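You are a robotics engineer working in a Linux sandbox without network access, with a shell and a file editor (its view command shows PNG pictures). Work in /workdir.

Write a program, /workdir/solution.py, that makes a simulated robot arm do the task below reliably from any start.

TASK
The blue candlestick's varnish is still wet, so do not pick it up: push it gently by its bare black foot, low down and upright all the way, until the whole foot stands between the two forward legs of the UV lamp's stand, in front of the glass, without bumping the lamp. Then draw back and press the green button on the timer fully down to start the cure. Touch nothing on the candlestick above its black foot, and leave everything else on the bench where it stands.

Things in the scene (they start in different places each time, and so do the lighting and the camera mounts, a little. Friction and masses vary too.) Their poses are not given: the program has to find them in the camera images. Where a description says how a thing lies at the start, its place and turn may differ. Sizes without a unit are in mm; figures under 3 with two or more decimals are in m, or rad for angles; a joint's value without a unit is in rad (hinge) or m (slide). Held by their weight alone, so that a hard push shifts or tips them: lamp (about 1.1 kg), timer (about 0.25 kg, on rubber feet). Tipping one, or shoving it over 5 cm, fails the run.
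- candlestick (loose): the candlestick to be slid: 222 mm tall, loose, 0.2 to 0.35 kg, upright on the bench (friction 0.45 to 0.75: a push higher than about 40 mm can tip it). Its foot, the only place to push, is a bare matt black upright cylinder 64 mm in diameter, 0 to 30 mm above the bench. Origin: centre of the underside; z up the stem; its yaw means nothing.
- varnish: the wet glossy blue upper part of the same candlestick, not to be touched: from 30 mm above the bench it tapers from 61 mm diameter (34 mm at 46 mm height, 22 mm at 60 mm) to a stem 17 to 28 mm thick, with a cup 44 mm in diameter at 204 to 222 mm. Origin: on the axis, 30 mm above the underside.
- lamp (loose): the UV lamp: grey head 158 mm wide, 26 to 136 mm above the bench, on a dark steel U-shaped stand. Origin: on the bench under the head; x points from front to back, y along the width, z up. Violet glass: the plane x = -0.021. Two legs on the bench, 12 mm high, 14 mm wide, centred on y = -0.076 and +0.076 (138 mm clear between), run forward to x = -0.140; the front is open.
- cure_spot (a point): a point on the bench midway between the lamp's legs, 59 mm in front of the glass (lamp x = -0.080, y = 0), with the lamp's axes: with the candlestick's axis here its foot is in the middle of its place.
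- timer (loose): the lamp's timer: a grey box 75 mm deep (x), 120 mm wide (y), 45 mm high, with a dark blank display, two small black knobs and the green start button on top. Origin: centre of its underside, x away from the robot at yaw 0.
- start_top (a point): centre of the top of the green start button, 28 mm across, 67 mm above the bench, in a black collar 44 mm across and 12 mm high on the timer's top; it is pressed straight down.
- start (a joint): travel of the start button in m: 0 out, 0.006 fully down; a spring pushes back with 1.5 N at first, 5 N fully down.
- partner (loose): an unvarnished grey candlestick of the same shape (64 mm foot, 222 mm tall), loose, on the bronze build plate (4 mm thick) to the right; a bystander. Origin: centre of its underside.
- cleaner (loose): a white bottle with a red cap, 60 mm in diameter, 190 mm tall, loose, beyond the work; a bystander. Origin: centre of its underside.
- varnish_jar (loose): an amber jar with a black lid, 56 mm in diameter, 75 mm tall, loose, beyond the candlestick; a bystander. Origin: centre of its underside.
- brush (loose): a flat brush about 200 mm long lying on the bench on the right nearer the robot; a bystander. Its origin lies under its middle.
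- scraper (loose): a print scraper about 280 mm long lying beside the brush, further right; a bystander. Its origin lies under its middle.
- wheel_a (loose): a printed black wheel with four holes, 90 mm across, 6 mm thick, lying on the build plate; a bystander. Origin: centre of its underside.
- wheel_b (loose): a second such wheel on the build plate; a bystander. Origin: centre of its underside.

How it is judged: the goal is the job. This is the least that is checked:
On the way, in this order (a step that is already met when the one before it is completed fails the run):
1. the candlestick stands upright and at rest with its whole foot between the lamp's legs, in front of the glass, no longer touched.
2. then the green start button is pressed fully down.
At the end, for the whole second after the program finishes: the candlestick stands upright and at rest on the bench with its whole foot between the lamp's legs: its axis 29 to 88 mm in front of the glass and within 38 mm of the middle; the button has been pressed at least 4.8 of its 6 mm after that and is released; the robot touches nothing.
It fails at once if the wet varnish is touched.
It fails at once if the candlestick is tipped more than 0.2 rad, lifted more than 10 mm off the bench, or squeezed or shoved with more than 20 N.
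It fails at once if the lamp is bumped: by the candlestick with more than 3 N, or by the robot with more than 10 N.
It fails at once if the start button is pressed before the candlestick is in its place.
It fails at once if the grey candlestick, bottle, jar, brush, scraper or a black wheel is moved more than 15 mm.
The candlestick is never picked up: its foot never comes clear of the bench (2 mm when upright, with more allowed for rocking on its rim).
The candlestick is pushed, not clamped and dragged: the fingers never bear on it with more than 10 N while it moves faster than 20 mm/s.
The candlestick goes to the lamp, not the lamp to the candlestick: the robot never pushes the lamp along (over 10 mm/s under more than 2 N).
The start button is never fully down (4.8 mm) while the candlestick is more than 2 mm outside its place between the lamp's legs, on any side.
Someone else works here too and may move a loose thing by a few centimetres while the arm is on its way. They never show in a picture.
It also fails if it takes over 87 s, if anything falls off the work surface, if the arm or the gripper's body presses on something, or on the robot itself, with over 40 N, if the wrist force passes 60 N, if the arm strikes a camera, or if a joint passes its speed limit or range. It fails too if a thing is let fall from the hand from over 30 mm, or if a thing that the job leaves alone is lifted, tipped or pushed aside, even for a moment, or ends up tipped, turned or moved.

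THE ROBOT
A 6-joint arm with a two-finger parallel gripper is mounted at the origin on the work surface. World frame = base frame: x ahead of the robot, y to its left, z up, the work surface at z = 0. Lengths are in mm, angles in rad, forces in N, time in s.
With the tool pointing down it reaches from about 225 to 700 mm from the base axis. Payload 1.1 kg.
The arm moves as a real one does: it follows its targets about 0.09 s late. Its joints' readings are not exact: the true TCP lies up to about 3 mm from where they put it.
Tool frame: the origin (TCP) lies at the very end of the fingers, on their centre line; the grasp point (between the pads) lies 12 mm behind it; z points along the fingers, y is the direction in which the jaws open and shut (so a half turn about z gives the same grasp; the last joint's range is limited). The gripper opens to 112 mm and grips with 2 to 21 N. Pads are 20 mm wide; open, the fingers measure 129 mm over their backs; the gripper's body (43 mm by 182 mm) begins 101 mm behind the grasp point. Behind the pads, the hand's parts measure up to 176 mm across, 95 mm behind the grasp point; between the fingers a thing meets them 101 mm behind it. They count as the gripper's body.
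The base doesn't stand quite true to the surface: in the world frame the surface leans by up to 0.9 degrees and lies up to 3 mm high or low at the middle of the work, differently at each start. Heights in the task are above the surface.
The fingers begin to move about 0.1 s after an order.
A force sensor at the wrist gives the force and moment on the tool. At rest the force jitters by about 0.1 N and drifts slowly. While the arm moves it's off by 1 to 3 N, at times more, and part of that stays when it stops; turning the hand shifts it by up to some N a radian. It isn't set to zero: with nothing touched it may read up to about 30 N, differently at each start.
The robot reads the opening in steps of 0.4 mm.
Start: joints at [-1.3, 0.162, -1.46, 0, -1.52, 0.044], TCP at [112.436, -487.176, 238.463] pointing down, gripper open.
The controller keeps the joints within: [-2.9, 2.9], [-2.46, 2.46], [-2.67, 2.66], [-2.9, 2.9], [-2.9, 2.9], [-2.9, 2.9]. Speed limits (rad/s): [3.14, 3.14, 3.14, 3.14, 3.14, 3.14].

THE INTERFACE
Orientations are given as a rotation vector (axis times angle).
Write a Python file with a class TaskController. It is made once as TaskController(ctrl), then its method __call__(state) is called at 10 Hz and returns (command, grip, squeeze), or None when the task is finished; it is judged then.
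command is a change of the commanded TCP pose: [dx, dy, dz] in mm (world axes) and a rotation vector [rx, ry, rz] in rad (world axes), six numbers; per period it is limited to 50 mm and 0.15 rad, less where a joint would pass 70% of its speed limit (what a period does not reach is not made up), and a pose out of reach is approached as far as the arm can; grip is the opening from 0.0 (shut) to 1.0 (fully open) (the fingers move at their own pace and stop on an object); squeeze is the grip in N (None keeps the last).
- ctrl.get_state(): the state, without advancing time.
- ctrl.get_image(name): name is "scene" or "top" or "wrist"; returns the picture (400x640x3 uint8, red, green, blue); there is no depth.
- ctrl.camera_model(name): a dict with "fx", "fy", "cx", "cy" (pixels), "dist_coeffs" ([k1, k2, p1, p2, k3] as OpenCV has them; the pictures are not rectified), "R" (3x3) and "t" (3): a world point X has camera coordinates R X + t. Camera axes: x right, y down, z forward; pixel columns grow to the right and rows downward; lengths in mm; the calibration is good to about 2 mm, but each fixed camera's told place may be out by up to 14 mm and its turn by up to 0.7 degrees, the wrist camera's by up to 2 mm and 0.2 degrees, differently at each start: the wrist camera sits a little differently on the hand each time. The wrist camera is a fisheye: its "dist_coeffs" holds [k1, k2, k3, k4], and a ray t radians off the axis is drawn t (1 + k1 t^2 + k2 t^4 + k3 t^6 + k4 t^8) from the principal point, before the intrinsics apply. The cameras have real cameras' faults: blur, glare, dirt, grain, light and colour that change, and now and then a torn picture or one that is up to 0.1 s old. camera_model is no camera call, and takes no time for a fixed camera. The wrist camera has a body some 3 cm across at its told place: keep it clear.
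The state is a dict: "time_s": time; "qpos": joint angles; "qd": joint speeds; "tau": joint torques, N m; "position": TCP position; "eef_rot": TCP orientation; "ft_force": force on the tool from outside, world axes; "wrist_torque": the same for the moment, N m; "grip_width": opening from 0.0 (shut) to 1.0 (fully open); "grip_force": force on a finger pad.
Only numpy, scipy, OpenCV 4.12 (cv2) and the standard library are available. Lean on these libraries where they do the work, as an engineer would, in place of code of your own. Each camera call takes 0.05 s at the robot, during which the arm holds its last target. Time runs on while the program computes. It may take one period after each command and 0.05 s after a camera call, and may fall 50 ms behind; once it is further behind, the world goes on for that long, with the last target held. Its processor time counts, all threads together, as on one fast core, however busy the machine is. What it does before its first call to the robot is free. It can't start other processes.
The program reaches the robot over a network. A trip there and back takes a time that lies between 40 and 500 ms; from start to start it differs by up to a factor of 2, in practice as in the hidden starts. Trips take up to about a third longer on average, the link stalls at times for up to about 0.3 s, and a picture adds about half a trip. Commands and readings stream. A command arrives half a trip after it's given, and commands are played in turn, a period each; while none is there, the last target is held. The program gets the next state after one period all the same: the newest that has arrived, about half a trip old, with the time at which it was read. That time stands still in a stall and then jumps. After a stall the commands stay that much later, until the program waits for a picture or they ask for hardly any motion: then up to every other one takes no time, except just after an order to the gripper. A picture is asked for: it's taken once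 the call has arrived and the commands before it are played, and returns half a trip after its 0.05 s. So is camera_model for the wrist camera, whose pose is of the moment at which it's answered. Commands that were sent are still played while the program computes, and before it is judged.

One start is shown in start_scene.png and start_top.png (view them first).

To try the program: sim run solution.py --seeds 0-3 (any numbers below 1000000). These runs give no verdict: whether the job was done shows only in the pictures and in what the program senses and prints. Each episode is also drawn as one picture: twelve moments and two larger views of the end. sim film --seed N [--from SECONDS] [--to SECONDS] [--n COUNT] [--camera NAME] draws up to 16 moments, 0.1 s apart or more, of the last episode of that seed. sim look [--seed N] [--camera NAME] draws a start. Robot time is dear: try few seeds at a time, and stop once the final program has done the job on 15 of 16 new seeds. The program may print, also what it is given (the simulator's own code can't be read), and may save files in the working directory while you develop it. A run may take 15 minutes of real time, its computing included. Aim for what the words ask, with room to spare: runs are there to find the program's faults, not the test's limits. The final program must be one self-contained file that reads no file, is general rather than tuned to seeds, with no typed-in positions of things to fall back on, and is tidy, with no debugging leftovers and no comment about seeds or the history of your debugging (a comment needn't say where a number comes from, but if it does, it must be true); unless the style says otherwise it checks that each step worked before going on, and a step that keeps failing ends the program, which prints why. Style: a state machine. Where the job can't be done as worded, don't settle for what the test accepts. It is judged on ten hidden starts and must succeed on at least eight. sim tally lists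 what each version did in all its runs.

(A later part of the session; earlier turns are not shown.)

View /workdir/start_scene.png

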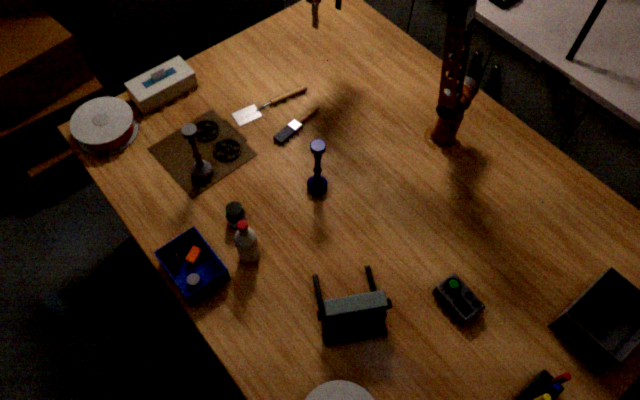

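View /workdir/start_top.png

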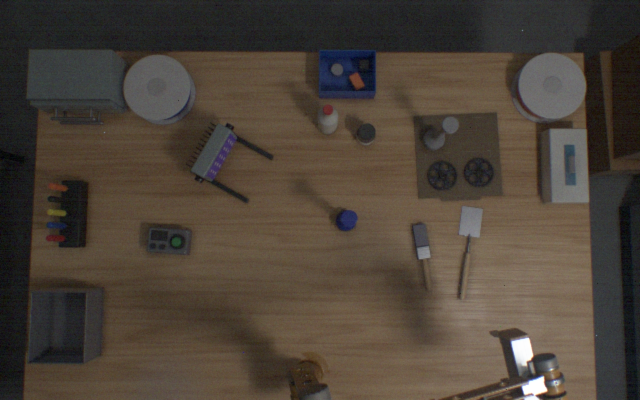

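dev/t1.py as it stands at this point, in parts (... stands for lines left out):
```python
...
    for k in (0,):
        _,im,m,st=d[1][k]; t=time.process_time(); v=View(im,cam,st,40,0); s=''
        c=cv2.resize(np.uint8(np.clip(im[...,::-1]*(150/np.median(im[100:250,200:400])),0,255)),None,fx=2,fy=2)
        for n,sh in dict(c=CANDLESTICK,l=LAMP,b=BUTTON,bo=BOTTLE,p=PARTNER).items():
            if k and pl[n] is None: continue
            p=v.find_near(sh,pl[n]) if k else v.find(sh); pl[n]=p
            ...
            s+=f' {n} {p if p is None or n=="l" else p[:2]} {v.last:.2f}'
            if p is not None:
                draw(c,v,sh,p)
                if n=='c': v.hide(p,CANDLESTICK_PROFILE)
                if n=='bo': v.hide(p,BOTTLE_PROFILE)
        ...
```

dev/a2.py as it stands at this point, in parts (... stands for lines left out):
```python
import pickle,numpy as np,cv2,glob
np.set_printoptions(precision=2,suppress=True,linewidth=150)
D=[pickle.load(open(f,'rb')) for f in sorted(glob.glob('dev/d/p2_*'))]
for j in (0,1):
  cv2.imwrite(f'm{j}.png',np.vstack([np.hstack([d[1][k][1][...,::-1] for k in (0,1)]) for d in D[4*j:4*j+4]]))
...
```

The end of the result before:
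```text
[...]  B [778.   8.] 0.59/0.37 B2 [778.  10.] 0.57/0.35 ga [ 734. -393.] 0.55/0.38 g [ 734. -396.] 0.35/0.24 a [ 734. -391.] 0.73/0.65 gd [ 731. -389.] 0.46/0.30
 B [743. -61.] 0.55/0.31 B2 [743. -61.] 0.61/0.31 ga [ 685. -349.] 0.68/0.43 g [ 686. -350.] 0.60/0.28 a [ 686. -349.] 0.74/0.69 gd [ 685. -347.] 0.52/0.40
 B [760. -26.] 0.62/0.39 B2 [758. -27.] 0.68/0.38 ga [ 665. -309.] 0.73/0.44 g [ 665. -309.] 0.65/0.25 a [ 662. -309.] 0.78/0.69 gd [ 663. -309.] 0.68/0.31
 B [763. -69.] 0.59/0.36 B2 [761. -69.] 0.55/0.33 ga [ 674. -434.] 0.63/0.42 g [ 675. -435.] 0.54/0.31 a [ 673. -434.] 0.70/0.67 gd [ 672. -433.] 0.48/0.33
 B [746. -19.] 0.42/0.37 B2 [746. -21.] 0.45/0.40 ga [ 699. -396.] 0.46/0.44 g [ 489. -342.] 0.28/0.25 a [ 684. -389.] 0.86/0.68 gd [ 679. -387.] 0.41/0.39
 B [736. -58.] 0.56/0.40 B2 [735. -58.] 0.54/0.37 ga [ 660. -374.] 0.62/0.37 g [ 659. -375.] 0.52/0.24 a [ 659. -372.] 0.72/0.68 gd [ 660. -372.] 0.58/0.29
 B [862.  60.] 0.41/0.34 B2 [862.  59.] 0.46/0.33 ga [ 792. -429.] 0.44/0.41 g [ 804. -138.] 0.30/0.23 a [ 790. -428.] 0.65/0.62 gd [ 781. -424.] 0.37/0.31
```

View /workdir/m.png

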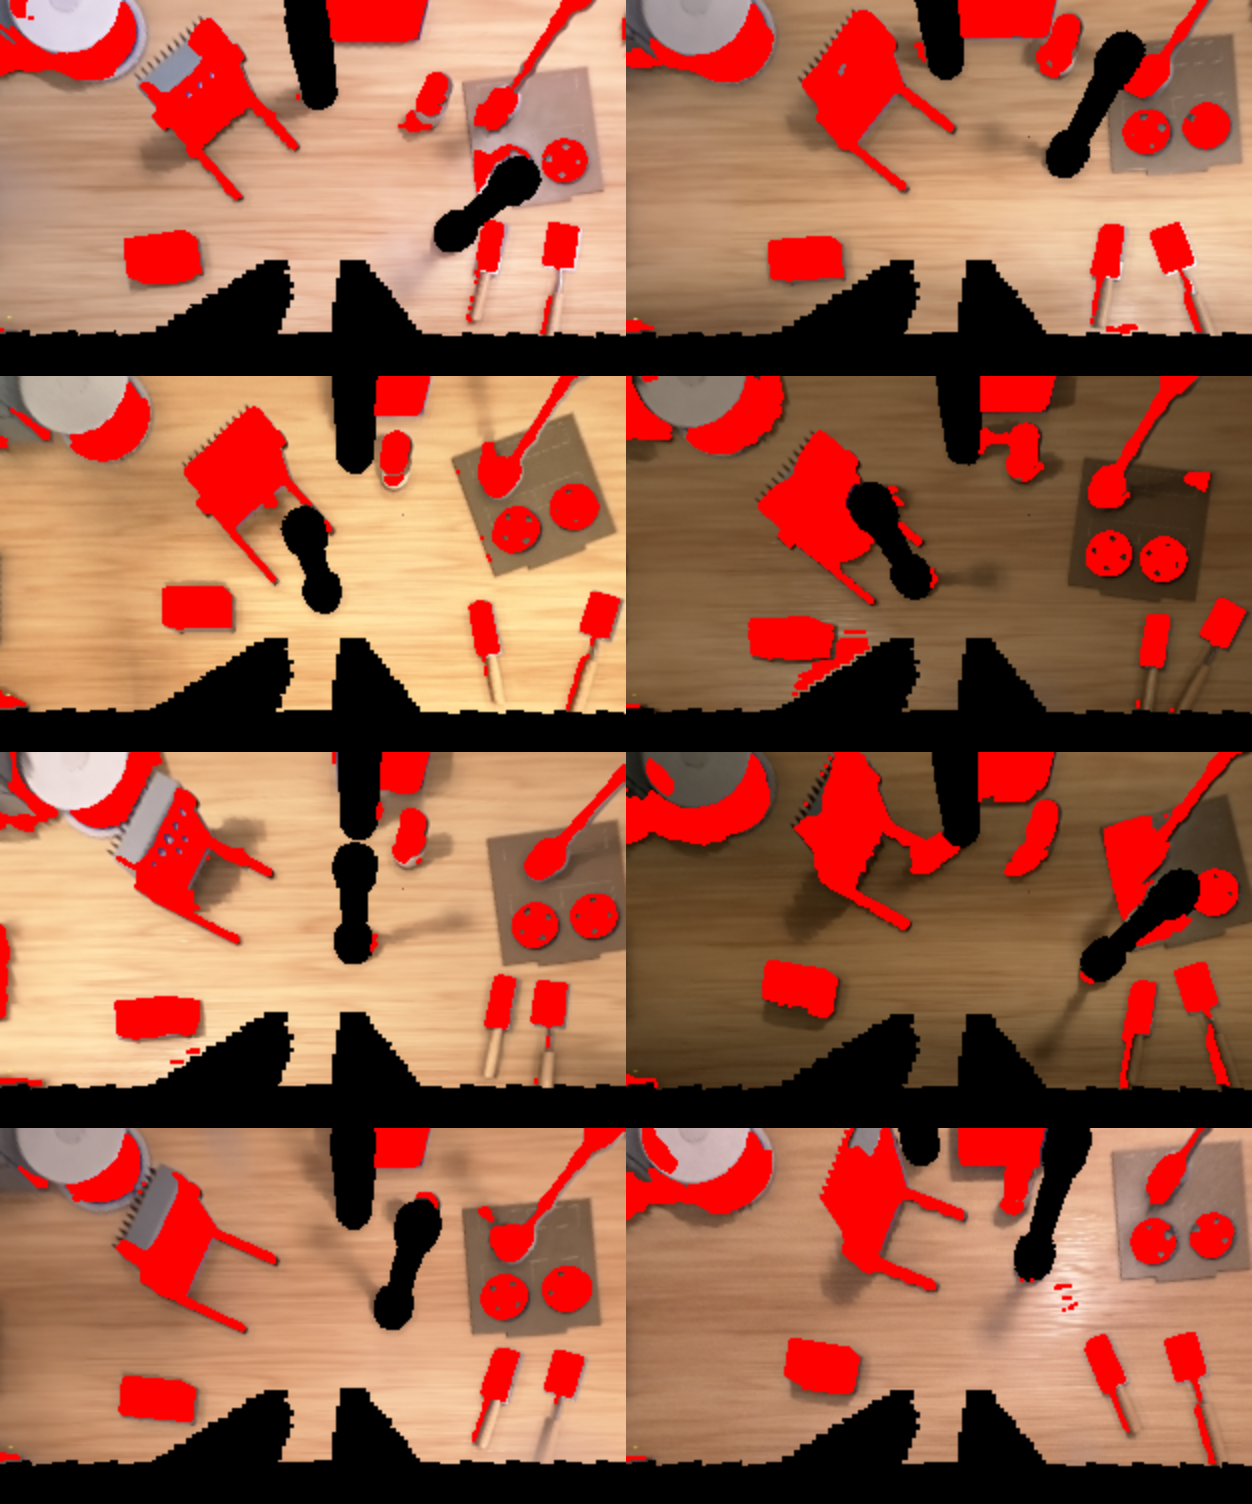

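```bash
cd /workdir; cat > solution.py <<'E'
"""Push a wet candlestick by its foot into the UV lamp's stand, then start the timer.

The hand leans back from the candlestick with its fingers part open, so that the two
fingertips form a fork that centres the round foot.  Things are found in the wrist camera by
fitting their outlines to the picture, and are measured again at every stop.  The height of
the bench and the stroke of the button are felt with the wrist force sensor.

Units: mm, rad, N, s.  A thing's place is (x, y, yaw).  A hand pose is (x, y, z, heading,
lean): the TCP, the direction the camera side of the hand faces, and its lean from upright.
"""
from collections import Counter, namedtuple
from enum import Enum, auto

import cv2
import numpy as np
from scipy import ndimage
from scipy.optimize import differential_evolution
from scipy.spatial.transform import Rotation

# ---------------------------------------------------------------- the things

FOOT_RADIUS, FOOT_HEIGHT = 32.0, 30.0
# Round things as (height, radius) rings.
CANDLESTICK_PROFILE = np.array([(0, 32), (30, 32), (46, 17), (60, 14), (105, 14), (150, 14),
                                (190, 14), (204, 22), (222, 22)], float)
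BOTTLE_PROFILE = np.array([(0, 30), (45, 30), (90, 30), (130, 30), (160, 16), (190, 14)], float)
BUTTON_RADIUS, BUTTON_HEIGHT, BUTTON_STROKE = 14.0, 67.0, 6.0
# The lamp's place is its cure spot; its x axis points from there to the glass.
GLASS_X, GLASS_HALF_WIDTH, GLASS_BOTTOM, GLASS_TOP = 59.0, 71.0, 34.0, 128.0
LEG_TIP_X, LEG_Y, LEG_HALF_WIDTH, LEG_HEIGHT = -60.0, 76.0, 7.0, 12.0
WOOD_COLOUR = np.log([1.0, 0.77, 0.60]).astype(np.float32)

# ---------------------------------------------------------------- the robot

PERIOD = 0.1
MAX_OPENING, GRIP_FORCE = 112.0, 10.0
SHOULDER = np.array([0.0, 0.0, 197.0])
WRIST_BEHIND_TCP, WRIST_REACH = 315.0, 770.0
MAX_TWIST = 2.0                 # of the heading from the radial direction, for the last joint
TIP_HALF_WIDTH = 8.0
# Fingers, body, camera and wrist as boxes in the tool frame: (centre, half size).
HAND_BOXES = np.array([[(0, 0, -54), (12, 42, 54)], [(0, 0, -151), (22, 91, 44)],
                       [(65, 24, -173), (17, 17, 17)], [(0, 0, -272), (35, 55, 78)]], float)

# ---------------------------------------------------------------- the way the job is done

# Camera stations, tried in turn, that look out over the arm's whole reach.
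SURVEY_POSES = [(300, -30, 370, 0.0, 0.52), (300, -130, 370, 0.3, 0.52), (300, 80, 370, -0.2, 0.52)]
TRAVEL_Z = 255.0                # the whole hand clears the tallest thing
PUSH_LEAN = 0.61                # keeps the hand and its camera away from the stem and cup
FORK_OPENING = 40.0
# From the TCP forward to the axis of a foot that sits in the fork, and down to the lowest tip.
SEAT = np.sqrt(FOOT_RADIUS**2 - (FORK_OPENING / 2)**2) + TIP_HALF_WIDTH * np.cos(PUSH_LEAN)
TIP_DROP = TIP_HALF_WIDTH * np.sin(PUSH_LEAN)
TIP_CLEARANCE = 7.0             # above the bench while pushing: the fork bears at half height
HIGH_STATION, LOW_STATION = (55.0, TRAVEL_Z), (40.0, 50.0)    # (gap to the foot, TCP height)
FEEL_GAP = 10.0
FEEL_EVERY = 220.0              # the bench leans, so it is felt again on a long push
MAX_SKEW = 0.3                  # between the fork's heading and the way the foot travels
PLACED_WITHIN = np.array([20.0, 26.0])      # of the cure spot, along and across the legs
MOVED = 12.0                    # a larger difference between pictures means a thing was moved
MAX_FAILURES = 3


def unit(angle):
    """Horizontal unit vector(s) at the given angle(s)."""
    return np.stack([np.cos(angle), np.sin(angle)], axis=-1)


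def turn(xy, angle):
    """Turn horizontal vectors about the vertical."""
    return xy[..., :1] * unit(angle) + xy[..., 1:2] * unit(angle + np.pi / 2)


def bearing(xy):
    return np.arctan2(xy[..., 1], xy[..., 0])


def wrap(angle):
    return (angle + np.pi) % (2 * np.pi) - np.pi


def distance(a, b):
    """Horizontal distance."""
    return np.linalg.norm(a[..., :2] - b[..., :2], axis=-1)


def seen_from(place, xy):
    """Horizontal points in the frame of a place."""
    return turn(xy[..., :2] - place[:2], -place[2])


def grid(*axes):
    """All combinations of the axes' values, along the last dimension."""
    return np.stack(np.meshgrid(*axes, indexing="ij"), axis=-1)


def hand_rotation(pose):
    return Rotation.from_euler("ZYX", [pose[3], -pose[4], np.pi])


def behind(foot, heading, gap, z):
    """Hand pose(s) that aim the fork at a foot from `gap` further back than touching."""
    xy = foot[..., :2] - (SEAT + gap) * unit(heading)
    return np.stack(np.broadcast_arrays(xy[..., 0], xy[..., 1], z, heading, PUSH_LEAN), axis=-1)


# ---------------------------------------------------------------- seeing

# Points on an outline, their outward normals, and the colour cue that is higher inside it.
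Edge = namedtuple("Edge", "cue points normals")
# A round thing's outline is given for a camera that looks along the thing's x axis.
Shape = namedtuple("Shape", "edges is_round min_score")


def rim(cue, radius, z_near, z_far, count):
    """Outline of an upright cylinder seen from above: near half below, far half on top."""
    normals = unit((np.arange(count) + 0.5) * 2 * np.pi / count)
    z = np.where(normals[:, 0] < 0, z_near, z_far)
    return Edge(cue, np.c_[radius * normals, z], np.c_[normals, np.zeros(count)])


def sides(cue, start, end, offset, count):
    """Two parallel outlines, at plus and minus `offset` from a centre line."""
    line, offset = np.linspace(start, end, count), np.array(offset, float)
    normals = np.tile(offset / np.linalg.norm(offset), (count, 1))
    return Edge(cue, np.r_[line + offset, line - offset], np.r_[normals, -normals])


def candlestick_edges(foot_cue, foot_count, stem_cue):
    return [rim(foot_cue, FOOT_RADIUS, 0, FOOT_HEIGHT, foot_count),
            sides(stem_cue, (0, 0, 70), (0, 0, 170), (0, 10, 0), 5),
            rim(stem_cue, 22, 204, 222, 8)]


def lamp_edges():
    middle, half_height = (GLASS_TOP + GLASS_BOTTOM) / 2, (GLASS_TOP - GLASS_BOTTOM) / 2
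    edges = [sides("violet", (GLASS_X, -60, middle), (GLASS_X, 60, middle), (0, 0, half_height), 7),
             sides("violet", (GLASS_X, 0, 45), (GLASS_X, 0, 117), (0, GLASS_HALF_WIDTH, 0), 5)]
    for y in (-LEG_Y, LEG_Y):
        tip = np.linspace((LEG_TIP_X, y - 4, 0), (LEG_TIP_X, y + 4, 0), 5)
        edges += [Edge("dark", tip, np.tile([-1.0, 0, 0], (5, 1))),
                  sides("dark", (LEG_TIP_X + 5, y, LEG_HEIGHT / 2), (40, y, LEG_HEIGHT / 2),
                        (0, LEG_HALF_WIDTH + 1, 0), 8)]
    return edges


CANDLESTICK = Shape(candlestick_edges("dark", 24, "blue")
                    + [rim("blue", 30.5, FOOT_HEIGHT, FOOT_HEIGHT, 16)], True, 0.25)
LAMP = Shape(lamp_edges(), False, 0.3)
BUTTON = Shape([rim("green", BUTTON_RADIUS, BUTTON_HEIGHT - 4, BUTTON_HEIGHT, 20)], True, 0.25)
GREY_CANDLESTICK = Shape(candlestick_edges("dull", 10, "dull")
                         + candlestick_edges("any", 10, "any"), True, 0.3)
BOTTLE = Shape([rim("red", 13, 178, 190, 14), rim("grey", 30, 0, 120, 8),
                sides("grey", (0, 0, 20), (0, 0, 110), (0, 30, 0), 3)], True, 0.3)

# The part of the bench that is searched and mapped: the arm's reach and a border round it.
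MAP_CELL = 4.0
MAP_CELLS = grid(np.arange(150, 900, MAP_CELL), np.arange(-600, 650, MAP_CELL), [0.0])[:, :, 0]
SEARCH_PLACES = MAP_CELLS[::3, ::3].reshape(-1, 3)


class WristCamera:
    """The wrist camera's lens and its place on the hand."""

    def __init__(self, model, state):
        self.matrix = np.array([[model["fx"], 0, model["cx"]],
                                [0, model["fy"], model["cy"]], [0, 0, 1]])
        self.distortion = np.asarray(model["dist_coeffs"], float)
        world_to_tool = Rotation.from_rotvec(state["eef_rot"]).inv()
        camera_to_world = Rotation.from_matrix(model["R"]).inv()
        self.rotation = world_to_tool * camera_to_world
        self.position = world_to_tool.apply(-camera_to_world.apply(model["t"]) - state["position"])
        pixels = grid(np.arange(1.5, 400, 4), np.arange(1.5, 640, 4))[..., ::-1].copy()
        rays = cv2.fisheye.undistortPoints(pixels, self.matrix, self.distortion)
        self.rays = np.dstack([rays, np.ones(rays.shape[:2])]) @ self.rotation.as_matrix().T
        self.in_lens = np.linalg.norm(pixels - self.matrix[:2, 2], axis=-1) < 300

    def clear_pixels(self, opening):
        """Mask of the pixels that neither the hand nor the rim of the lens covers."""
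        def crossing(x):
            reach = (x - self.position[0]) / np.minimum(self.rays[..., :1], -1e-6)
            points = self.position + reach * self.rays
            return np.abs(points[..., 1]) - opening / 2, points[..., 2]

        clear = self.in_lens & (crossing(21)[1] > -103)
        for x in (-12, -4, 4, 12):
            y, z = crossing(x)
            clear &= (z > 2) | (y < -4) | (y > 11 - 0.2 * z)
        return cv2.resize(clear.astype(np.float32), (640, 400), interpolation=cv2.INTER_NEAREST)


class View:
    """One wrist picture, taken with the arm at rest."""

    def __init__(self, image, camera, state, bench_z):
        tool = Rotation.from_rotvec(state["eef_rot"])
        self.camera, self.bench_z = camera, bench_z
        self.rotation = (tool * camera.rotation).as_matrix()
        self.position = state["position"] + tool.apply(camera.position)
        self.clear = camera.clear_pixels(state["grip_width"] * MAX_OPENING)
        # Differences of log colours, balanced on the wood, hardly depend on the light.
        colour = np.log(cv2.GaussianBlur(image.astype(np.float32), (0, 0), 0.8) + 12)
        middle = np.s_[100:280:4, 120:520:4]
        colour += WOOD_COLOUR - np.median(colour[middle][self.clear[middle] > 0], axis=0)
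        r, g, b = cv2.split(colour)
        grey = -2.5 * np.minimum(np.abs(b - r), 0.6)
        self.cues = {
            "dark": 0.6 * (np.minimum(b - r, 0.1) - r),
            "blue": 2.0 * np.maximum(b - g, -0.1),
            "violet": 2.5 * np.maximum(np.minimum(r, b) - g, 0),
            "green": 3.0 * np.maximum(g - np.maximum(r, b), 0),
            "red": 1.5 * np.maximum(r - np.maximum(g, b), 0.4),
            "grey": grey,
            "dull": grey - g,
            "any": cv2.merge([2.0 * g, 3.0 * (b - r)]),     # counts a change either way
        }

    def project(self, points):
        """Pixels of points whose z is their height above the bench."""
        local = (points + [0, 0, self.bench_z] - self.position) @ self.rotation
        flat = local[..., :2] / np.maximum(local[..., 2:], 1e-3)
        pixels = cv2.fisheye.distortPoints(flat.reshape(1, -1, 2), self.camera.matrix,
                                           self.camera.distortion)
        return pixels.reshape(flat.shape).astype(np.float32)

    @staticmethod
    def sample(picture, pixels):
        return cv2.remap(picture, pixels, None, cv2.INTER_LINEAR)

    def hide(self, place, profile):
        """Leave a round thing's pixels out of all further measurements in this picture."""
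        circle = unit(np.linspace(0, 2 * np.pi, 16))
        rings = self.project(np.array([np.c_[place[:2] + (radius + 4) * circle, np.full(16, z)]
                                       for z, radius in profile]))
        for lower, upper in zip(rings, rings[1:]):
            cv2.fillConvexPoly(self.clear, cv2.convexHull(np.int32(np.r_[lower, upper])), 0)

    def score(self, shape, places, margin, min_visible):
        """Mean contrast across the shape's outline for each place, from -1 to 1."""
        yaw = bearing(places - self.position)[:, None] if shape.is_round else places[:, 2:]
        total, visible, count = 0.0, 0.0, 0
        for cue, points, normals in shape.edges:
            pairs = np.r_[points - margin * normals, points + margin * normals]
            xy = places[:, None, :2] + turn(pairs, yaw)
            pixels = self.project(np.dstack([xy, np.broadcast_to(pairs[:, 2], xy.shape[:2])]))
            step = np.subtract(*np.split(self.sample(self.cues[cue], pixels), 2, axis=1))
            weight = np.multiply(*np.split(self.sample(self.clear, pixels), 2, axis=1))
            if cue == "any":
                step = np.linalg.norm(step, axis=-1)
            total += (weight * np.tanh(step)).sum(axis=1)
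            visible += weight.sum(axis=1)
            count += len(points)
        return total / np.maximum(visible, min_visible * count)

    def best_fit(self, shape, places, min_visible):
        """Pick the best of some coarse places and refine it; None if the outline fits badly."""
        place = places[np.argmax(self.score(shape, places, 8.0, min_visible))]
        pixel_size = np.linalg.norm(self.position - [*place[:2], 0]) / self.camera.matrix[0, 0]
        for step in (3.0, 1.0):
            shifts = np.arange(-3, 4) * step
            yaws = [0.0] if shape.is_round else shifts / 100
            places = place + grid(shifts, shifts, yaws).reshape(-1, 3)
            scores = self.score(shape, places, max(1.5 * step, 1.8 * pixel_size), min_visible)
            place = places[np.argmax(scores)]
        return place if scores.max() >= shape.min_score else None

    def find(self, shape, places=SEARCH_PLACES):
        """Search the bench for a round thing."""
        return self.best_fit(shape, places, 0.8)

    def find_lamp(self):
        """Search the bench for the lamp, all round the most violet spot at the glass's height."""
        violet = cv2.GaussianBlur(self.cues["violet"] * self.clear, (0, 0), 8)
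        pixels = self.project(SEARCH_PLACES[None] + [0, 0, (GLASS_BOTTOM + GLASS_TOP) / 2])
        glass = SEARCH_PLACES[np.argmax(self.sample(violet, pixels))]
        shifts = np.arange(-30, 31, 10)
        places = glass + grid(shifts, shifts, np.arange(-np.pi, np.pi, 0.1)).reshape(-1, 3)
        places[:, :2] -= GLASS_X * unit(places[:, 2])
        return self.best_fit(LAMP, places, 0.8)

    def find_near(self, shape, place):
        """Measure a thing again, allowing for someone having moved it."""
        shifts = np.arange(-60, 61, 6 if shape.is_round else 10)
        yaws = [0.0] if shape.is_round else np.arange(-3, 4) * 0.1
        return self.best_fit(shape, place + grid(shifts, shifts, yaws).reshape(-1, 3), 0.5)

    def clutter(self):
        """Per map cell: 1 where something other than bare wood shows, 0 if not, NaN if hidden."""
        pixels = self.project(MAP_CELLS)
        visible = self.sample(self.clear, pixels) > 0.99
        changes = []
        for channel in cv2.split(self.sample(self.cues["any"], pixels)):
            channel[~visible] = np.median(channel[visible])
            wood = ndimage.median_filter(channel[::8, ::8], 13)
            changes.append(channel - cv2.resize(wood, channel.shape[::-1]))
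        odd = np.hypot(changes[0], np.maximum(changes[1], 0) / 0.6) > 1
        return np.where(visible, ndimage.binary_opening(odd, np.ones((3, 3))), np.nan)


# ---------------------------------------------------------------- planning

def shortfall(clearance, wanted):
    """Penalty for the worst clearance along the last axis being less than wanted."""
    return np.maximum(wanted - clearance.min(axis=-1), 0) ** 2


def hand_clearance(poses, rings):
    """Distance from the hand in each pose to the nearest ring (x, y, z, radius)."""
    flat = turn(rings[:, :2] - poses[..., None, :2], -poses[..., 3:4])
    ahead, up = flat[..., 0], rings[:, 2] - poses[..., 2:3]
    cos, sin = np.cos(poses[..., 4:5]), np.sin(poses[..., 4:5])
    in_tool = (ahead * cos + up * sin, -flat[..., 1], ahead * sin - up * cos)
    gaps = [np.sqrt(sum(np.maximum(np.abs(v - c) - h, 0) ** 2
                        for v, c, h in zip(in_tool, centre, half)))
            for centre, half in HAND_BOXES]
    return (np.min(gaps, axis=0) - rings[:, 3]).min(axis=-1, initial=np.inf)


def reach_margin(poses):
    """How much further from the shoulder the wrist could be in each pose."""
    xy = poses[..., :2] - WRIST_BEHIND_TCP * np.sin(poses[..., 4:5]) * unit(poses[..., 3])
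    z = poses[..., 2:3] + WRIST_BEHIND_TCP * np.cos(poses[..., 4:5])
    return WRIST_REACH - np.linalg.norm(np.concatenate([xy, z], axis=-1) - SHOULDER, axis=-1)


class Bench:
    """What is known about the bench and the things on it."""

    def __init__(self):
        self.z = 0.0
        self.candlestick = self.lamp = self.button = self.bottle = self.grey_candlestick = None
        self.clutter = np.full(MAP_CELLS.shape[:2], np.nan)
        self.free_distance = None

    def add_clutter(self, view):
        """Map the cells not seen before; the lamp and the candlestick have models of their own."""
        seen = view.clutter()
        seen[distance(MAP_CELLS, self.candlestick) < FOOT_RADIUS + 12] = 0
        seen[(np.abs(seen_from(self.lamp, MAP_CELLS) - [30, 0]) < 115).all(axis=-1)] = 0
        self.clutter = np.where(np.isnan(self.clutter), seen, self.clutter)
        self.free_distance = ndimage.distance_transform_edt(self.clutter != 1, MAP_CELL)

    def clutter_distance(self, xy):
        cells = (xy - MAP_CELLS[0, 0, :2]) / MAP_CELL
        return ndimage.map_coordinates(self.free_distance, np.moveaxis(cells, -1, 0),
                                       order=1, mode="nearest")

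    def leg_distance(self, xy):
        local = seen_from(self.lamp, xy)
        return np.hypot(np.maximum(LEG_TIP_X - local[..., 0], 0),
                        np.maximum(np.abs(np.abs(local[..., 1]) - LEG_Y) - LEG_HALF_WIDTH, 0))

    def rings(self, with_candlestick=False):
        """The tall things as rows of (x, y, z, radius)."""
        things = [(self.bottle, BOTTLE_PROFILE), (self.grey_candlestick, CANDLESTICK_PROFILE),
                  (self.candlestick if with_candlestick else None, CANDLESTICK_PROFILE)]
        return np.array([(*place[:2], z, radius) for place, profile in things if place is not None
                         for z, radius in profile if z > 80]).reshape(-1, 4)

    def offset(self):
        """Where the candlestick stands relative to the cure spot."""
        return seen_from(self.lamp, self.candlestick)

    def is_placed(self):
        return bool((np.abs(self.offset()) < PLACED_WITHIN).all())


class PushPlanner:
    """Chooses a cubic Bezier curve for the foot, and the fork's heading along it."""

    def __init__(self, bench):
        self.bench = bench
        self.span = distance(bench.candlestick, bench.lamp)
        self.rings = bench.rings()

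    def curves(self, choices, count):
        """Foot positions and headings for columns of choices, ordered as the bounds in plan."""
        heading, skew_in, skew_out, slant, aside, pull_in, pull_out = choices[..., None]
        start, lamp = self.bench.candlestick[:2], self.bench.lamp
        end = lamp[:2] + aside[..., None] * unit(lamp[2] + np.pi / 2)
        second = start + self.span * pull_in[..., None] * unit(heading - skew_in)
        third = end - self.span * pull_out[..., None] * unit(lamp[2] + slant)
        t = np.linspace(0, 1, count)[:, None]
        s = 1 - t
        feet = s**3 * start + 3 * s**2 * t * second + 3 * s * t**2 * third + t**3 * end
        travel = s**2 * (second - start) + 2 * s * t * (third - second) + t**2 * (end - third)
        turned = np.unwrap(bearing(travel))
        return feet, heading + turned - turned[:, :1] + (skew_out - skew_in) * t[:, 0]

    def cost(self, choices, from_above):
        bench = self.bench
        feet, headings = self.curves(choices, 16)
        ends = (0, -1) if from_above else (-1,)
        poses = np.concatenate(
            [behind(feet, headings, 0, TIP_DROP + TIP_CLEARANCE)]
            + [behind(feet[:, [end]], headings[:, [end]], *station) for end in ends
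               for station in np.linspace(LOW_STATION, HIGH_STATION, 4)], axis=1)
        tips = np.concatenate([feet + turn(np.array([-SEAT - FEEL_GAP - 8, side]), headings)
                               for side in (-25.0, 25.0)], axis=1)
        twist = np.abs(wrap(poses[..., 3] - bearing(poses)))
        _, skew_in, skew_out, slant, aside = choices[:5]
        return (0.05 * distance(feet[:, 1:], feet[:, :-1]).sum(axis=1)
                + 100 * (np.diff(headings) ** 2).sum(axis=1)
                + 30 * (skew_in**2 + skew_out**2 + slant**2) + 0.05 * aside**2
                + 1.0 * shortfall(bench.leg_distance(feet) - FOOT_RADIUS, 30)
                + 0.3 * shortfall(bench.leg_distance(tips), 28)
                + 0.2 * shortfall(hand_clearance(poses, self.rings), 40)
                + 0.1 * shortfall(bench.clutter_distance(tips), 25)
                + 0.1 * shortfall(bench.clutter_distance(feet[:, 2:]) - FOOT_RADIUS, 20)
                + 0.2 * shortfall(reach_margin(poses), 0)
                + 2000 * shortfall(MAX_TWIST - twist, 0))

    def plan(self, heading=None):
        """Foot positions and headings to the cure spot; a heading of None is free to choose."""
        direct = bearing(self.bench.lamp - self.bench.candlestick)
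        start = (direct - 1.6, direct + 1.6) if heading is None else (heading, heading)
        skew = (-MAX_SKEW, MAX_SKEW)
        bounds = [start, skew, skew, (-0.35, 0.35), (-12, 12), (0.08, 0.8), (0.08, 0.9)]
        best = differential_evolution(self.cost, bounds, args=(heading is None,), popsize=8,
                                      maxiter=30, polish=False, vectorized=True,
                                      updating="deferred", rng=0)
        feet, headings = self.curves(best.x[:, None], 60)
        return feet[0], headings[0]


# ---------------------------------------------------------------- moving

class StepFailed(Exception):
    """A step did not have the effect it should."""


class Arm:
    """Motions, as generators that yield one command per period."""

    def __init__(self, ctrl):
        self.ctrl = ctrl
        self.state = ctrl.get_state()
        self.camera = WristCamera(ctrl.camera_model("wrist"), self.state)
        self.opening = FORK_OPENING
        self.adopt_reading()

    def adopt_reading(self):
        """Take the measured pose as the commanded one; valid while the arm is at rest."""
        self.rotation = Rotation.from_rotvec(self.state["eef_rot"])
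        heading, pitch, _ = self.rotation.as_euler("ZYX")
        self.pose = np.r_[self.state["position"], heading, -pitch]

    def is_still(self):
        return np.abs(self.state["qd"]).max() < 0.02

    def command(self, pose):
        rotation = hand_rotation(pose)
        change = np.r_[pose[:3] - self.pose[:3], (rotation * self.rotation.inv()).as_rotvec()]
        self.pose, self.rotation = pose, rotation
        return change

    def hold(self, periods):
        for _ in range(periods):
            yield np.zeros(6)

    def follow(self, poses, speed, turn_rate=0.7, max_force=25.0):
        """Pass through the poses at a mean speed, starting and stopping smoothly."""
        poses = np.vstack([self.pose, poses])
        steps = np.diff(poses, axis=0)
        times = np.cumsum(np.r_[0, np.maximum(np.linalg.norm(steps[:, :3], axis=1) / speed,
                                              np.linalg.norm(steps[:, 3:], axis=1) / turn_rate)])
        rest_force = self.state["ft_force"]
        for t in np.linspace(0, 1, max(int(times[-1] / PERIOD), 5) + 1)[1:]:
            now = times[-1] * t * t * (3 - 2 * t)
            yield self.command(np.array([np.interp(now, times, axis) for axis in poses.T]))
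            if np.linalg.norm(self.state["ft_force"] - rest_force) > max_force:
                raise StepFailed("the hand met an unexpected force")

    def shift(self, z, speed):
        """Move straight up or down to a height."""
        yield from self.follow(np.r_[self.pose[:2], z, self.pose[3:]], speed)

    def settle(self):
        """Wait until the readings show the arm at rest at its target."""
        for _ in range(20):
            yield from self.hold(1)
            if self.is_still() and np.linalg.norm(self.state["position"] - self.pose[:3]) < 1.0:
                return

    def look(self, bench_z):
        """Take a wrist picture at rest and return its View."""
        for _ in range(5):
            yield from self.hold(3)
            image = self.ctrl.get_image("wrist")
            self.state = self.ctrl.get_state()
            if self.is_still():
                self.adopt_reading()
                return View(image, self.camera, self.state, bench_z)
        raise StepFailed("the arm does not come to rest")

    def press_down(self, force, lowest_z):
        """Creep down until something holds the fingers up; return rows of (z, upward force)."""
        yield from self.settle()
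        rest_force, samples = self.state["ft_force"][2], []
        while self.state["position"][2] > lowest_z:
            z, load = self.state["position"][2], self.state["ft_force"][2] - rest_force
            samples.append((z, load))
            if len(samples) > 1 and min(load, samples[-2][1]) > force and samples[-2][0] - z < 0.3:
                return np.array(samples)
            if len(samples) > 100:
                break
            # The target never runs far ahead of the reading, so a late link cannot build force.
            step = 0.0 if load > force + 2 else np.clip(self.pose[2] - (z - 4.0), 0, 0.6)
            yield self.command(self.pose - [0, 0, step, 0, 0])
        raise StepFailed("nothing firm was felt under the fingers")


# ---------------------------------------------------------------- the job

class Step(Enum):
    SURVEY = auto()
    APPROACH = auto()
    LOWER = auto()
    FEEL_BENCH = auto()
    ENGAGE = auto()
    PUSH = auto()
    WITHDRAW = auto()
    BACK_OFF = auto()
    GO_TO_TIMER = auto()
    AIM = auto()
    PRESS = auto()
    DONE = auto()


class TaskController:
    """State machine: each step is a generator that yields commands and returns the next step."""

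    def __init__(self, ctrl):
        self.arm = Arm(ctrl)
        self.bench = Bench()
        self.failures = Counter()
        self.felt_at = None         # the candlestick's place when the bench was last felt
        # Each step's action, and the step to go on with if it fails.
        self.steps = {
            Step.SURVEY: (self.survey, Step.SURVEY),
            Step.APPROACH: (self.approach, Step.SURVEY),
            Step.LOWER: (self.lower, Step.BACK_OFF),
            Step.FEEL_BENCH: (self.feel_bench, Step.BACK_OFF),
            Step.ENGAGE: (self.engage, Step.BACK_OFF),
            Step.PUSH: (self.push, Step.BACK_OFF),
            Step.WITHDRAW: (self.withdraw, Step.BACK_OFF),
            Step.BACK_OFF: (self.back_off, Step.BACK_OFF),
            Step.GO_TO_TIMER: (self.go_to_timer, Step.GO_TO_TIMER),
            Step.AIM: (self.aim, Step.GO_TO_TIMER),
            Step.PRESS: (self.press, Step.AIM),
        }
        self.commands = self.run()

    def __call__(self, state):
        self.arm.state = state
        command = next(self.commands, None)
        if command is None:
            return None
        return command, self.arm.opening / MAX_OPENING, GRIP_FORCE

    def report(self, text):
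        print(f"{self.arm.state['time_s']:5.1f} s  {text}")

    def run(self):
        step = Step.SURVEY
        while step is not Step.DONE:
            action, recovery = self.steps[step]
            try:
                step = yield from action()
            except StepFailed as reason:
                self.failures[step] += 1
                self.report(f"{step.name} failed: {reason}")
                if self.failures[step] >= MAX_FAILURES:
                    self.report(f"giving up: {step.name} failed {MAX_FAILURES} times")
                    return
                step = recovery
        self.report("done")

    def measure(self):
        """Measure the candlestick and lamp again; return the view and how far the former moved."""
        bench = self.bench
        before = bench.candlestick
        for _ in range(3):
            view = yield from self.arm.look(bench.z)
            candlestick = view.find_near(CANDLESTICK, bench.candlestick)
            if candlestick is None:
                continue
            view.hide(candlestick, CANDLESTICK_PROFILE)
            lamp = view.find_near(LAMP, bench.lamp)
            if lamp is None:
                continue
            # A jump is believed only when a second picture agrees.
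            jump = max(distance(candlestick, bench.candlestick), distance(lamp, bench.lamp))
            bench.candlestick, bench.lamp = candlestick, lamp
            if jump > MOVED:
                self.report(f"something stands {jump:.0f} mm from where it was expected")
                continue
            bottle = None if bench.bottle is None else view.find_near(BOTTLE, bench.bottle)
            if bottle is not None:
                bench.bottle = bottle
            return view, distance(candlestick, before)
        raise StepFailed("the upright candlestick and the lamp are not seen reliably")

    def behind_candlestick(self, gap, height):
        return behind(self.bench.candlestick, self.arm.pose[3], gap, self.bench.z + height)

    def draw_back(self):
        """Leave the foot the way the fork came, ending at the low station."""
        heading = self.arm.pose[3]
        seat = self.arm.pose[:2] + SEAT * unit(heading)
        gap, height = LOW_STATION
        yield from self.arm.follow([behind(seat, heading, FEEL_GAP, self.arm.pose[2] + 2),
                                    behind(seat, heading, gap, self.bench.z + height)], 50)

    def rise(self):
        """Go from the low station to the high one."""
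        back = (HIGH_STATION[0] - LOW_STATION[0]) * unit(self.arm.pose[3])
        yield from self.arm.follow(np.r_[self.arm.pose[:2] - back, TRAVEL_Z, self.arm.pose[3:]], 130)

    def survey(self):
        """Find everything from high above the bench."""
        bench = self.bench
        tries = self.failures[Step.SURVEY] + self.failures[Step.APPROACH]
        yield from self.arm.follow(SURVEY_POSES[tries % len(SURVEY_POSES)], 180)
        view = yield from self.arm.look(bench.z)
        bench.candlestick = view.find(CANDLESTICK)
        if bench.candlestick is None:
            raise StepFailed("the blue candlestick is not seen")
        view.hide(bench.candlestick, CANDLESTICK_PROFILE)
        bench.lamp, bench.button = view.find_lamp(), view.find(BUTTON)
        if bench.lamp is None or bench.button is None:
            raise StepFailed(f"the {'lamp' if bench.lamp is None else 'button'} is not seen")
        bench.add_clutter(view)
        bench.bottle = view.find(BOTTLE)
        if bench.bottle is not None:
            view.hide(bench.bottle, BOTTLE_PROFILE)
        bench.grey_candlestick = view.find(GREY_CANDLESTICK, SEARCH_PLACES[SEARCH_PLACES[:, 1] < 0])
        self.report(f"candlestick found {distance(bench.candlestick, bench.lamp):.0f} mm from its place")
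        return Step.APPROACH

    def approach(self):
        """Travel to the high station, on the side from which the push will start."""
        bench = self.bench
        self.arm.opening = FORK_OPENING
        for _ in range(3):
            _, headings = PushPlanner(bench).plan()
            planned_offset = bench.offset()
            yield from self.arm.follow(behind(bench.candlestick, headings[0], *HIGH_STATION), 160)
            view, moved = yield from self.measure()
            bench.add_clutter(view)
            if max(moved, distance(bench.offset(), planned_offset)) < MOVED:
                return Step.LOWER
        raise StepFailed("things keep moving")

    def lower(self):
        """Come down behind the candlestick, well clear of it."""
        yield from self.arm.follow(self.behind_candlestick(*LOW_STATION), 100)
        _, moved = yield from self.measure()
        if moved > MOVED:
            raise StepFailed("the candlestick was moved")
        return Step.FEEL_BENCH

    def feel_bench(self):
        """Touch the bench behind the foot, then lift the fingertips to pushing height."""
        arm, bench = self.arm, self.bench
        doubt = 14.0 if self.felt_at is None else TIP_CLEARANCE
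        yield from arm.follow(self.behind_candlestick(FEEL_GAP, TIP_DROP + doubt), 35)
        samples = yield from arm.press_down(4.0, bench.z - doubt)
        z = samples[-1, 0] - TIP_DROP
        yield from arm.shift(z + TIP_DROP + TIP_CLEARANCE, 20)
        if z > bench.z + doubt - 2:
            raise StepFailed("the fingers landed on something higher than the bench")
        bench.z, self.felt_at = z, bench.candlestick
        self.report(f"bench felt at z = {z:.1f} mm")
        return Step.ENGAGE

    def engage(self):
        """Bring the fork slowly against the foot."""
        _, moved = yield from self.measure()
        if moved > MOVED:
            raise StepFailed("the candlestick was moved")
        pose = self.behind_candlestick(-4.0, TIP_DROP + TIP_CLEARANCE)
        yield from self.arm.follow(pose, 11, max_force=10.0)
        return Step.PUSH

    def push(self):
        """Check that the foot sits in the fork, then push it one stretch towards the cure spot."""
        arm, bench = self.arm, self.bench
        yield from self.measure()
        heading = arm.pose[3]
        seat = arm.pose[:2] + SEAT * unit(heading)
        if distance(bench.candlestick, seat) > MOVED:
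            raise StepFailed("the foot is not in the fork")
        if bench.offset()[0] > -8 and abs(bench.offset()[1]) < LEG_Y:
            return Step.WITHDRAW
        remaining = distance(bench.candlestick, bench.lamp)
        if distance(bench.candlestick, self.felt_at) > FEEL_EVERY and remaining > 90:
            return Step.FEEL_BENCH

        feet, headings = PushPlanner(bench).plan(heading)
        along = np.cumsum(np.r_[0, distance(feet[1:], feet[:-1])])
        # Stretches get shorter and slower near the lamp.
        stretch = along[-1] if along[-1] < 65 else np.clip(along[-1] - 100, 50, 120)
        feet, headings = feet[along <= stretch], headings[along <= stretch]
        if bench.leg_distance(feet[1:]).min() < min(FOOT_RADIUS + 8, bench.leg_distance(feet[0])):
            raise StepFailed("no way past the lamp's legs from this side")
        poses = behind(feet - feet[0] + seat, headings, 0, bench.z + TIP_DROP + TIP_CLEARANCE)
        yield from arm.follow(poses, 35 if remaining > 130 else 25, turn_rate=0.35, max_force=10.0)
        bench.candlestick = np.r_[feet[-1], 0]
        return Step.PUSH

    def withdraw(self):
        """Let go, and check that the candlestick stands still in its place."""
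        yield from self.draw_back()
        _, moved = yield from self.measure()
        along, across = self.bench.offset()
        self.report(f"candlestick is {along:+.0f} mm along, {across:+.0f} mm across from the cure spot")
        if moved > MOVED or not self.bench.is_placed():
            raise StepFailed("the candlestick does not stand in its place")
        yield from self.rise()
        return Step.GO_TO_TIMER

    def back_off(self):
        """Get clear of the candlestick in order to come at it afresh."""
        if self.arm.pose[2] < self.bench.z + FOOT_HEIGHT:
            yield from self.draw_back()
        yield from self.rise()
        return Step.APPROACH

    def above_button(self, heading, back, z):
        """Upright hand pose, set back so that the fingers do not hide the button."""
        return np.r_[self.bench.button[:2] - back * unit(heading), z, heading, 0.0]

    def go_to_timer(self):
        """Travel over the button, turned so that the hand can come down clear of tall things."""
        arm, bench = self.arm, self.bench
        if arm.pose[2] < TRAVEL_Z - 5:
            yield from arm.shift(TRAVEL_Z, 130)
        arm.opening = 0.0
        headings = bearing(bench.button) + np.array([0.0, 0.4, -0.4, 0.8, -0.8, 1.2, -1.2])
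        poses = np.array([self.above_button(heading, 0, BUTTON_HEIGHT) for heading in headings])
        heading = headings[np.argmax(np.minimum(hand_clearance(poses, bench.rings(True)), 70))]
        back = 30 + 40 * self.failures[Step.GO_TO_TIMER]
        yield from arm.follow(self.above_button(heading, back, TRAVEL_Z), 160)
        view = yield from arm.look(bench.z)
        button = view.find(BUTTON)
        if button is None:
            raise StepFailed("the button is not seen")
        bench.button = button
        return Step.AIM

    def aim(self):
        """Measure the button from close by until it is where it was expected."""
        arm, bench = self.arm, self.bench
        for _ in range(3):
            yield from arm.follow(self.above_button(arm.pose[3], 22, bench.z + BUTTON_HEIGHT + 35), 110)
            view = yield from arm.look(bench.z)
            button = view.find_near(BUTTON, bench.button)
            if button is None:
                raise StepFailed("the button is not seen")
            moved, bench.button = distance(button, bench.button), button
            if moved < MOVED:
                return Step.PRESS
        raise StepFailed("the timer keeps moving")

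    def press(self):
        """Press the button onto its stop, release it, and check the stroke that was felt."""
        arm = self.arm
        top = self.bench.z + BUTTON_HEIGHT
        yield from arm.follow(self.above_button(arm.pose[3], 0, top + 12), 45)
        samples = yield from arm.press_down(7.0, top - BUTTON_STROKE - 12)
        yield from arm.shift(top + 45, 45)
        yield from arm.settle()
        z, load = samples.T
        stroke = z[load < 1.0][-1] - z[-1]
        self.report(f"button pressed {stroke:.1f} mm with {load[-1]:.1f} N")
        if stroke < BUTTON_STROKE - 1.0:
            raise StepFailed("the button did not go fully down")
        return Step.DONE
E
cat > dev/hook.py <<'E'

import pickle, time
_L=dict(states=[],shots=[],fits=[],plans=[])
np.set_printoptions(precision=2,suppress=True,linewidth=150)
_vi=View.__init__
def _v(s,image,camera,state,bz):
    _vi(s,image,camera,state,bz); _L['shots'].append((image,state,bz)); _L['cam']=camera.__dict__
View.__init__=_v
_bf=View.best_fit
def _b(s,shape,places,mv):
    p=_bf(s,shape._replace(min_score=-1),places,mv)
    px=np.linalg.norm(s.position-[*p[:2],0])/265
    sc=s.score(shape,p[None],max(1.5,1.8*px),mv)[0]
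    n=[k for k in ('CANDLESTICK','LAMP','BUTTON','BOTTLE','GREY_CANDLESTICK') if globals()[k] is shape][0]
    _L['fits'].append((len(_L['shots'])-1,n,p,sc))
    return p if sc>=shape.min_score else None
View.best_fit=_b
_pl=PushPlanner.plan
def _p(s,heading=None):
    t=time.process_time(); r=_pl(s,heading); _L['plans'].append((len(_L['shots'])-1,r,dict(s.bench.__dict__),time.process_time()-t)); return r
PushPlanner.plan=_p
_c=TaskController.__call__
def _cc(s,st):
    r=_c(s,st); _L['states'].append(dict(st,cmd=s.arm.pose.copy()))
    if r is None:
        f='dev/d/r_%d.pkl'%(time.time()*1000); pickle.dump(_L,open(f,'wb')); print(f)
    return r
TaskController.__call__=_cc
E
cat > dev/t3.py <<'E'
import sys,pickle,glob,time; sys.path.insert(0,'.')
from solution import *
np.set_printoptions(precision=2,suppress=True,linewidth=150)
def drawplan(b,feet,h):
    c=np.full(MAP_CELLS.shape[:2]+(3,),255,np.uint8); c[np.isnan(b.clutter)]=200; c[b.clutter==1]=(120,120,255)
    c=np.ascontiguousarray(cv2.resize(c,None,fx=2,fy=2,interpolation=0)[::-1,::-1])
    P=lambda p:(int(c.shape[1]-(p[1]+600)/2),int(c.shape[0]-(p[0]-150)/2))
    for y in (-76,76): cv2.line(c,P(b.lamp[:2]+turn(np.array([-60.,y]),b.lamp[2])),P(b.lamp[:2]+turn(np.array([60.,y]),b.lamp[2])),(0,0,0),7)
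    for r in b.rings(): cv2.circle(c,P(r),int(r[3]/2),(0,140,0))
    for i in list(range(0,60,10))+[59]:
        cv2.circle(c,P(feet[i]),16,(255,0,0))
        if i in (0,59): cv2.polylines(c,[np.array([P(feet[i]+turn(np.array(q,float),h[i])) for q in [(-25,20),(-75,45),(-75,91),(-160,91),(-160,-91),(-75,-91),(-75,-45),(-25,-20)]])],False,(0,0,0))
    return c
if __name__=='__main__':
  D=[pickle.load(open(f,'rb')) for f in sorted(glob.glob('dev/d/p2_*'))]
  o=[]
  for d in D:
    cam=WristCamera(d[1][0][2],d[1][0][3]); _,im,m,st=d[1][0]; t=time.process_time(); v=View(im,cam,st,0); b=Bench()
    b.candlestick=v.find(CANDLESTICK); v.hide(b.candlestick,CANDLESTICK_PROFILE); b.lamp=v.find_lamp(); b.button=v.find(BUTTON); b.add_clutter(v)
    b.bottle=v.find(BOTTLE); v.hide(b.bottle,BOTTLE_PROFILE); b.grey_candlestick=v.find(GREY_CANDLESTICK,SEARCH_PLACES[SEARCH_PLACES[:,1]<0])
    t1=time.process_time(); f,h=PushPlanner(b).plan(); t2=time.process_time()
    ps=behind(f,h,0,12)
    print(b.candlestick,b.bottle,b.grey_candlestick,'%.2f %.2f'%(t1-t,t2-t1),h[[0,-1]],'leg',(b.leg_distance(f)-32).min().round(),'hand',hand_clearance(ps,b.rings()).min().round(),'reach',reach_margin(behind(f[0],h[0],*HIGH_STATION)).round())
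    o.append(drawplan(b,f,h))
  cv2.imwrite('m.png',np.vstack([np.hstack(o[i:i+2]) for i in (0,2,4,6)]))
E
python3 dev/t3.py
```

View /workdir/m.png

```text
[ 431. -257.    0.] [717.  11.   0.] [ 671. -342.    0.] 0.74 0.08 [1.34 0.87] leg 30.0 hand 75.0 reach 60.0
[ 582. -230.    0.] [778.  10.   0.] [ 732. -390.    0.] 0.51 0.12 [1.28 0.96] leg 29.0 hand 79.0 reach 0.0
[462.   2.   0.] [743. -61.   0.] [ 686. -348.    0.] 0.42 0.08 [0.55 0.63] leg 30.0 hand 143.0 reach 354.0
[491.  73.   0.] [758. -27.   0.] [ 662. -309.    0.] 0.38 0.09 [1.02 0.94] leg 30.0 hand 168.0 reach 273.0
[512. -59.   0.] [761. -69.   0.] [ 673. -434.    0.] 0.39 0.12 [1.61 1.2 ] leg 34.0 hand 116.0 reach 77.0
[ 478. -299.    0.] [746. -21.   0.] [ 684. -390.    0.] 0.43 0.10 [1.17 0.99] leg 35.0 hand 40.0 reach 38.0
[ 533. -136.    0.] [735. -58.   0.] [ 660. -373.    0.] 0.44 0.11 [1.43 1.24] leg 30.0 hand 74.0 reach 59.0
[ 632. -165.    0.] [862.  59.   0.] [ 786. -426.    0.] 0.39 0.11 [1.31 1.26] leg 30.0 hand 120.0 reach -2.0
```

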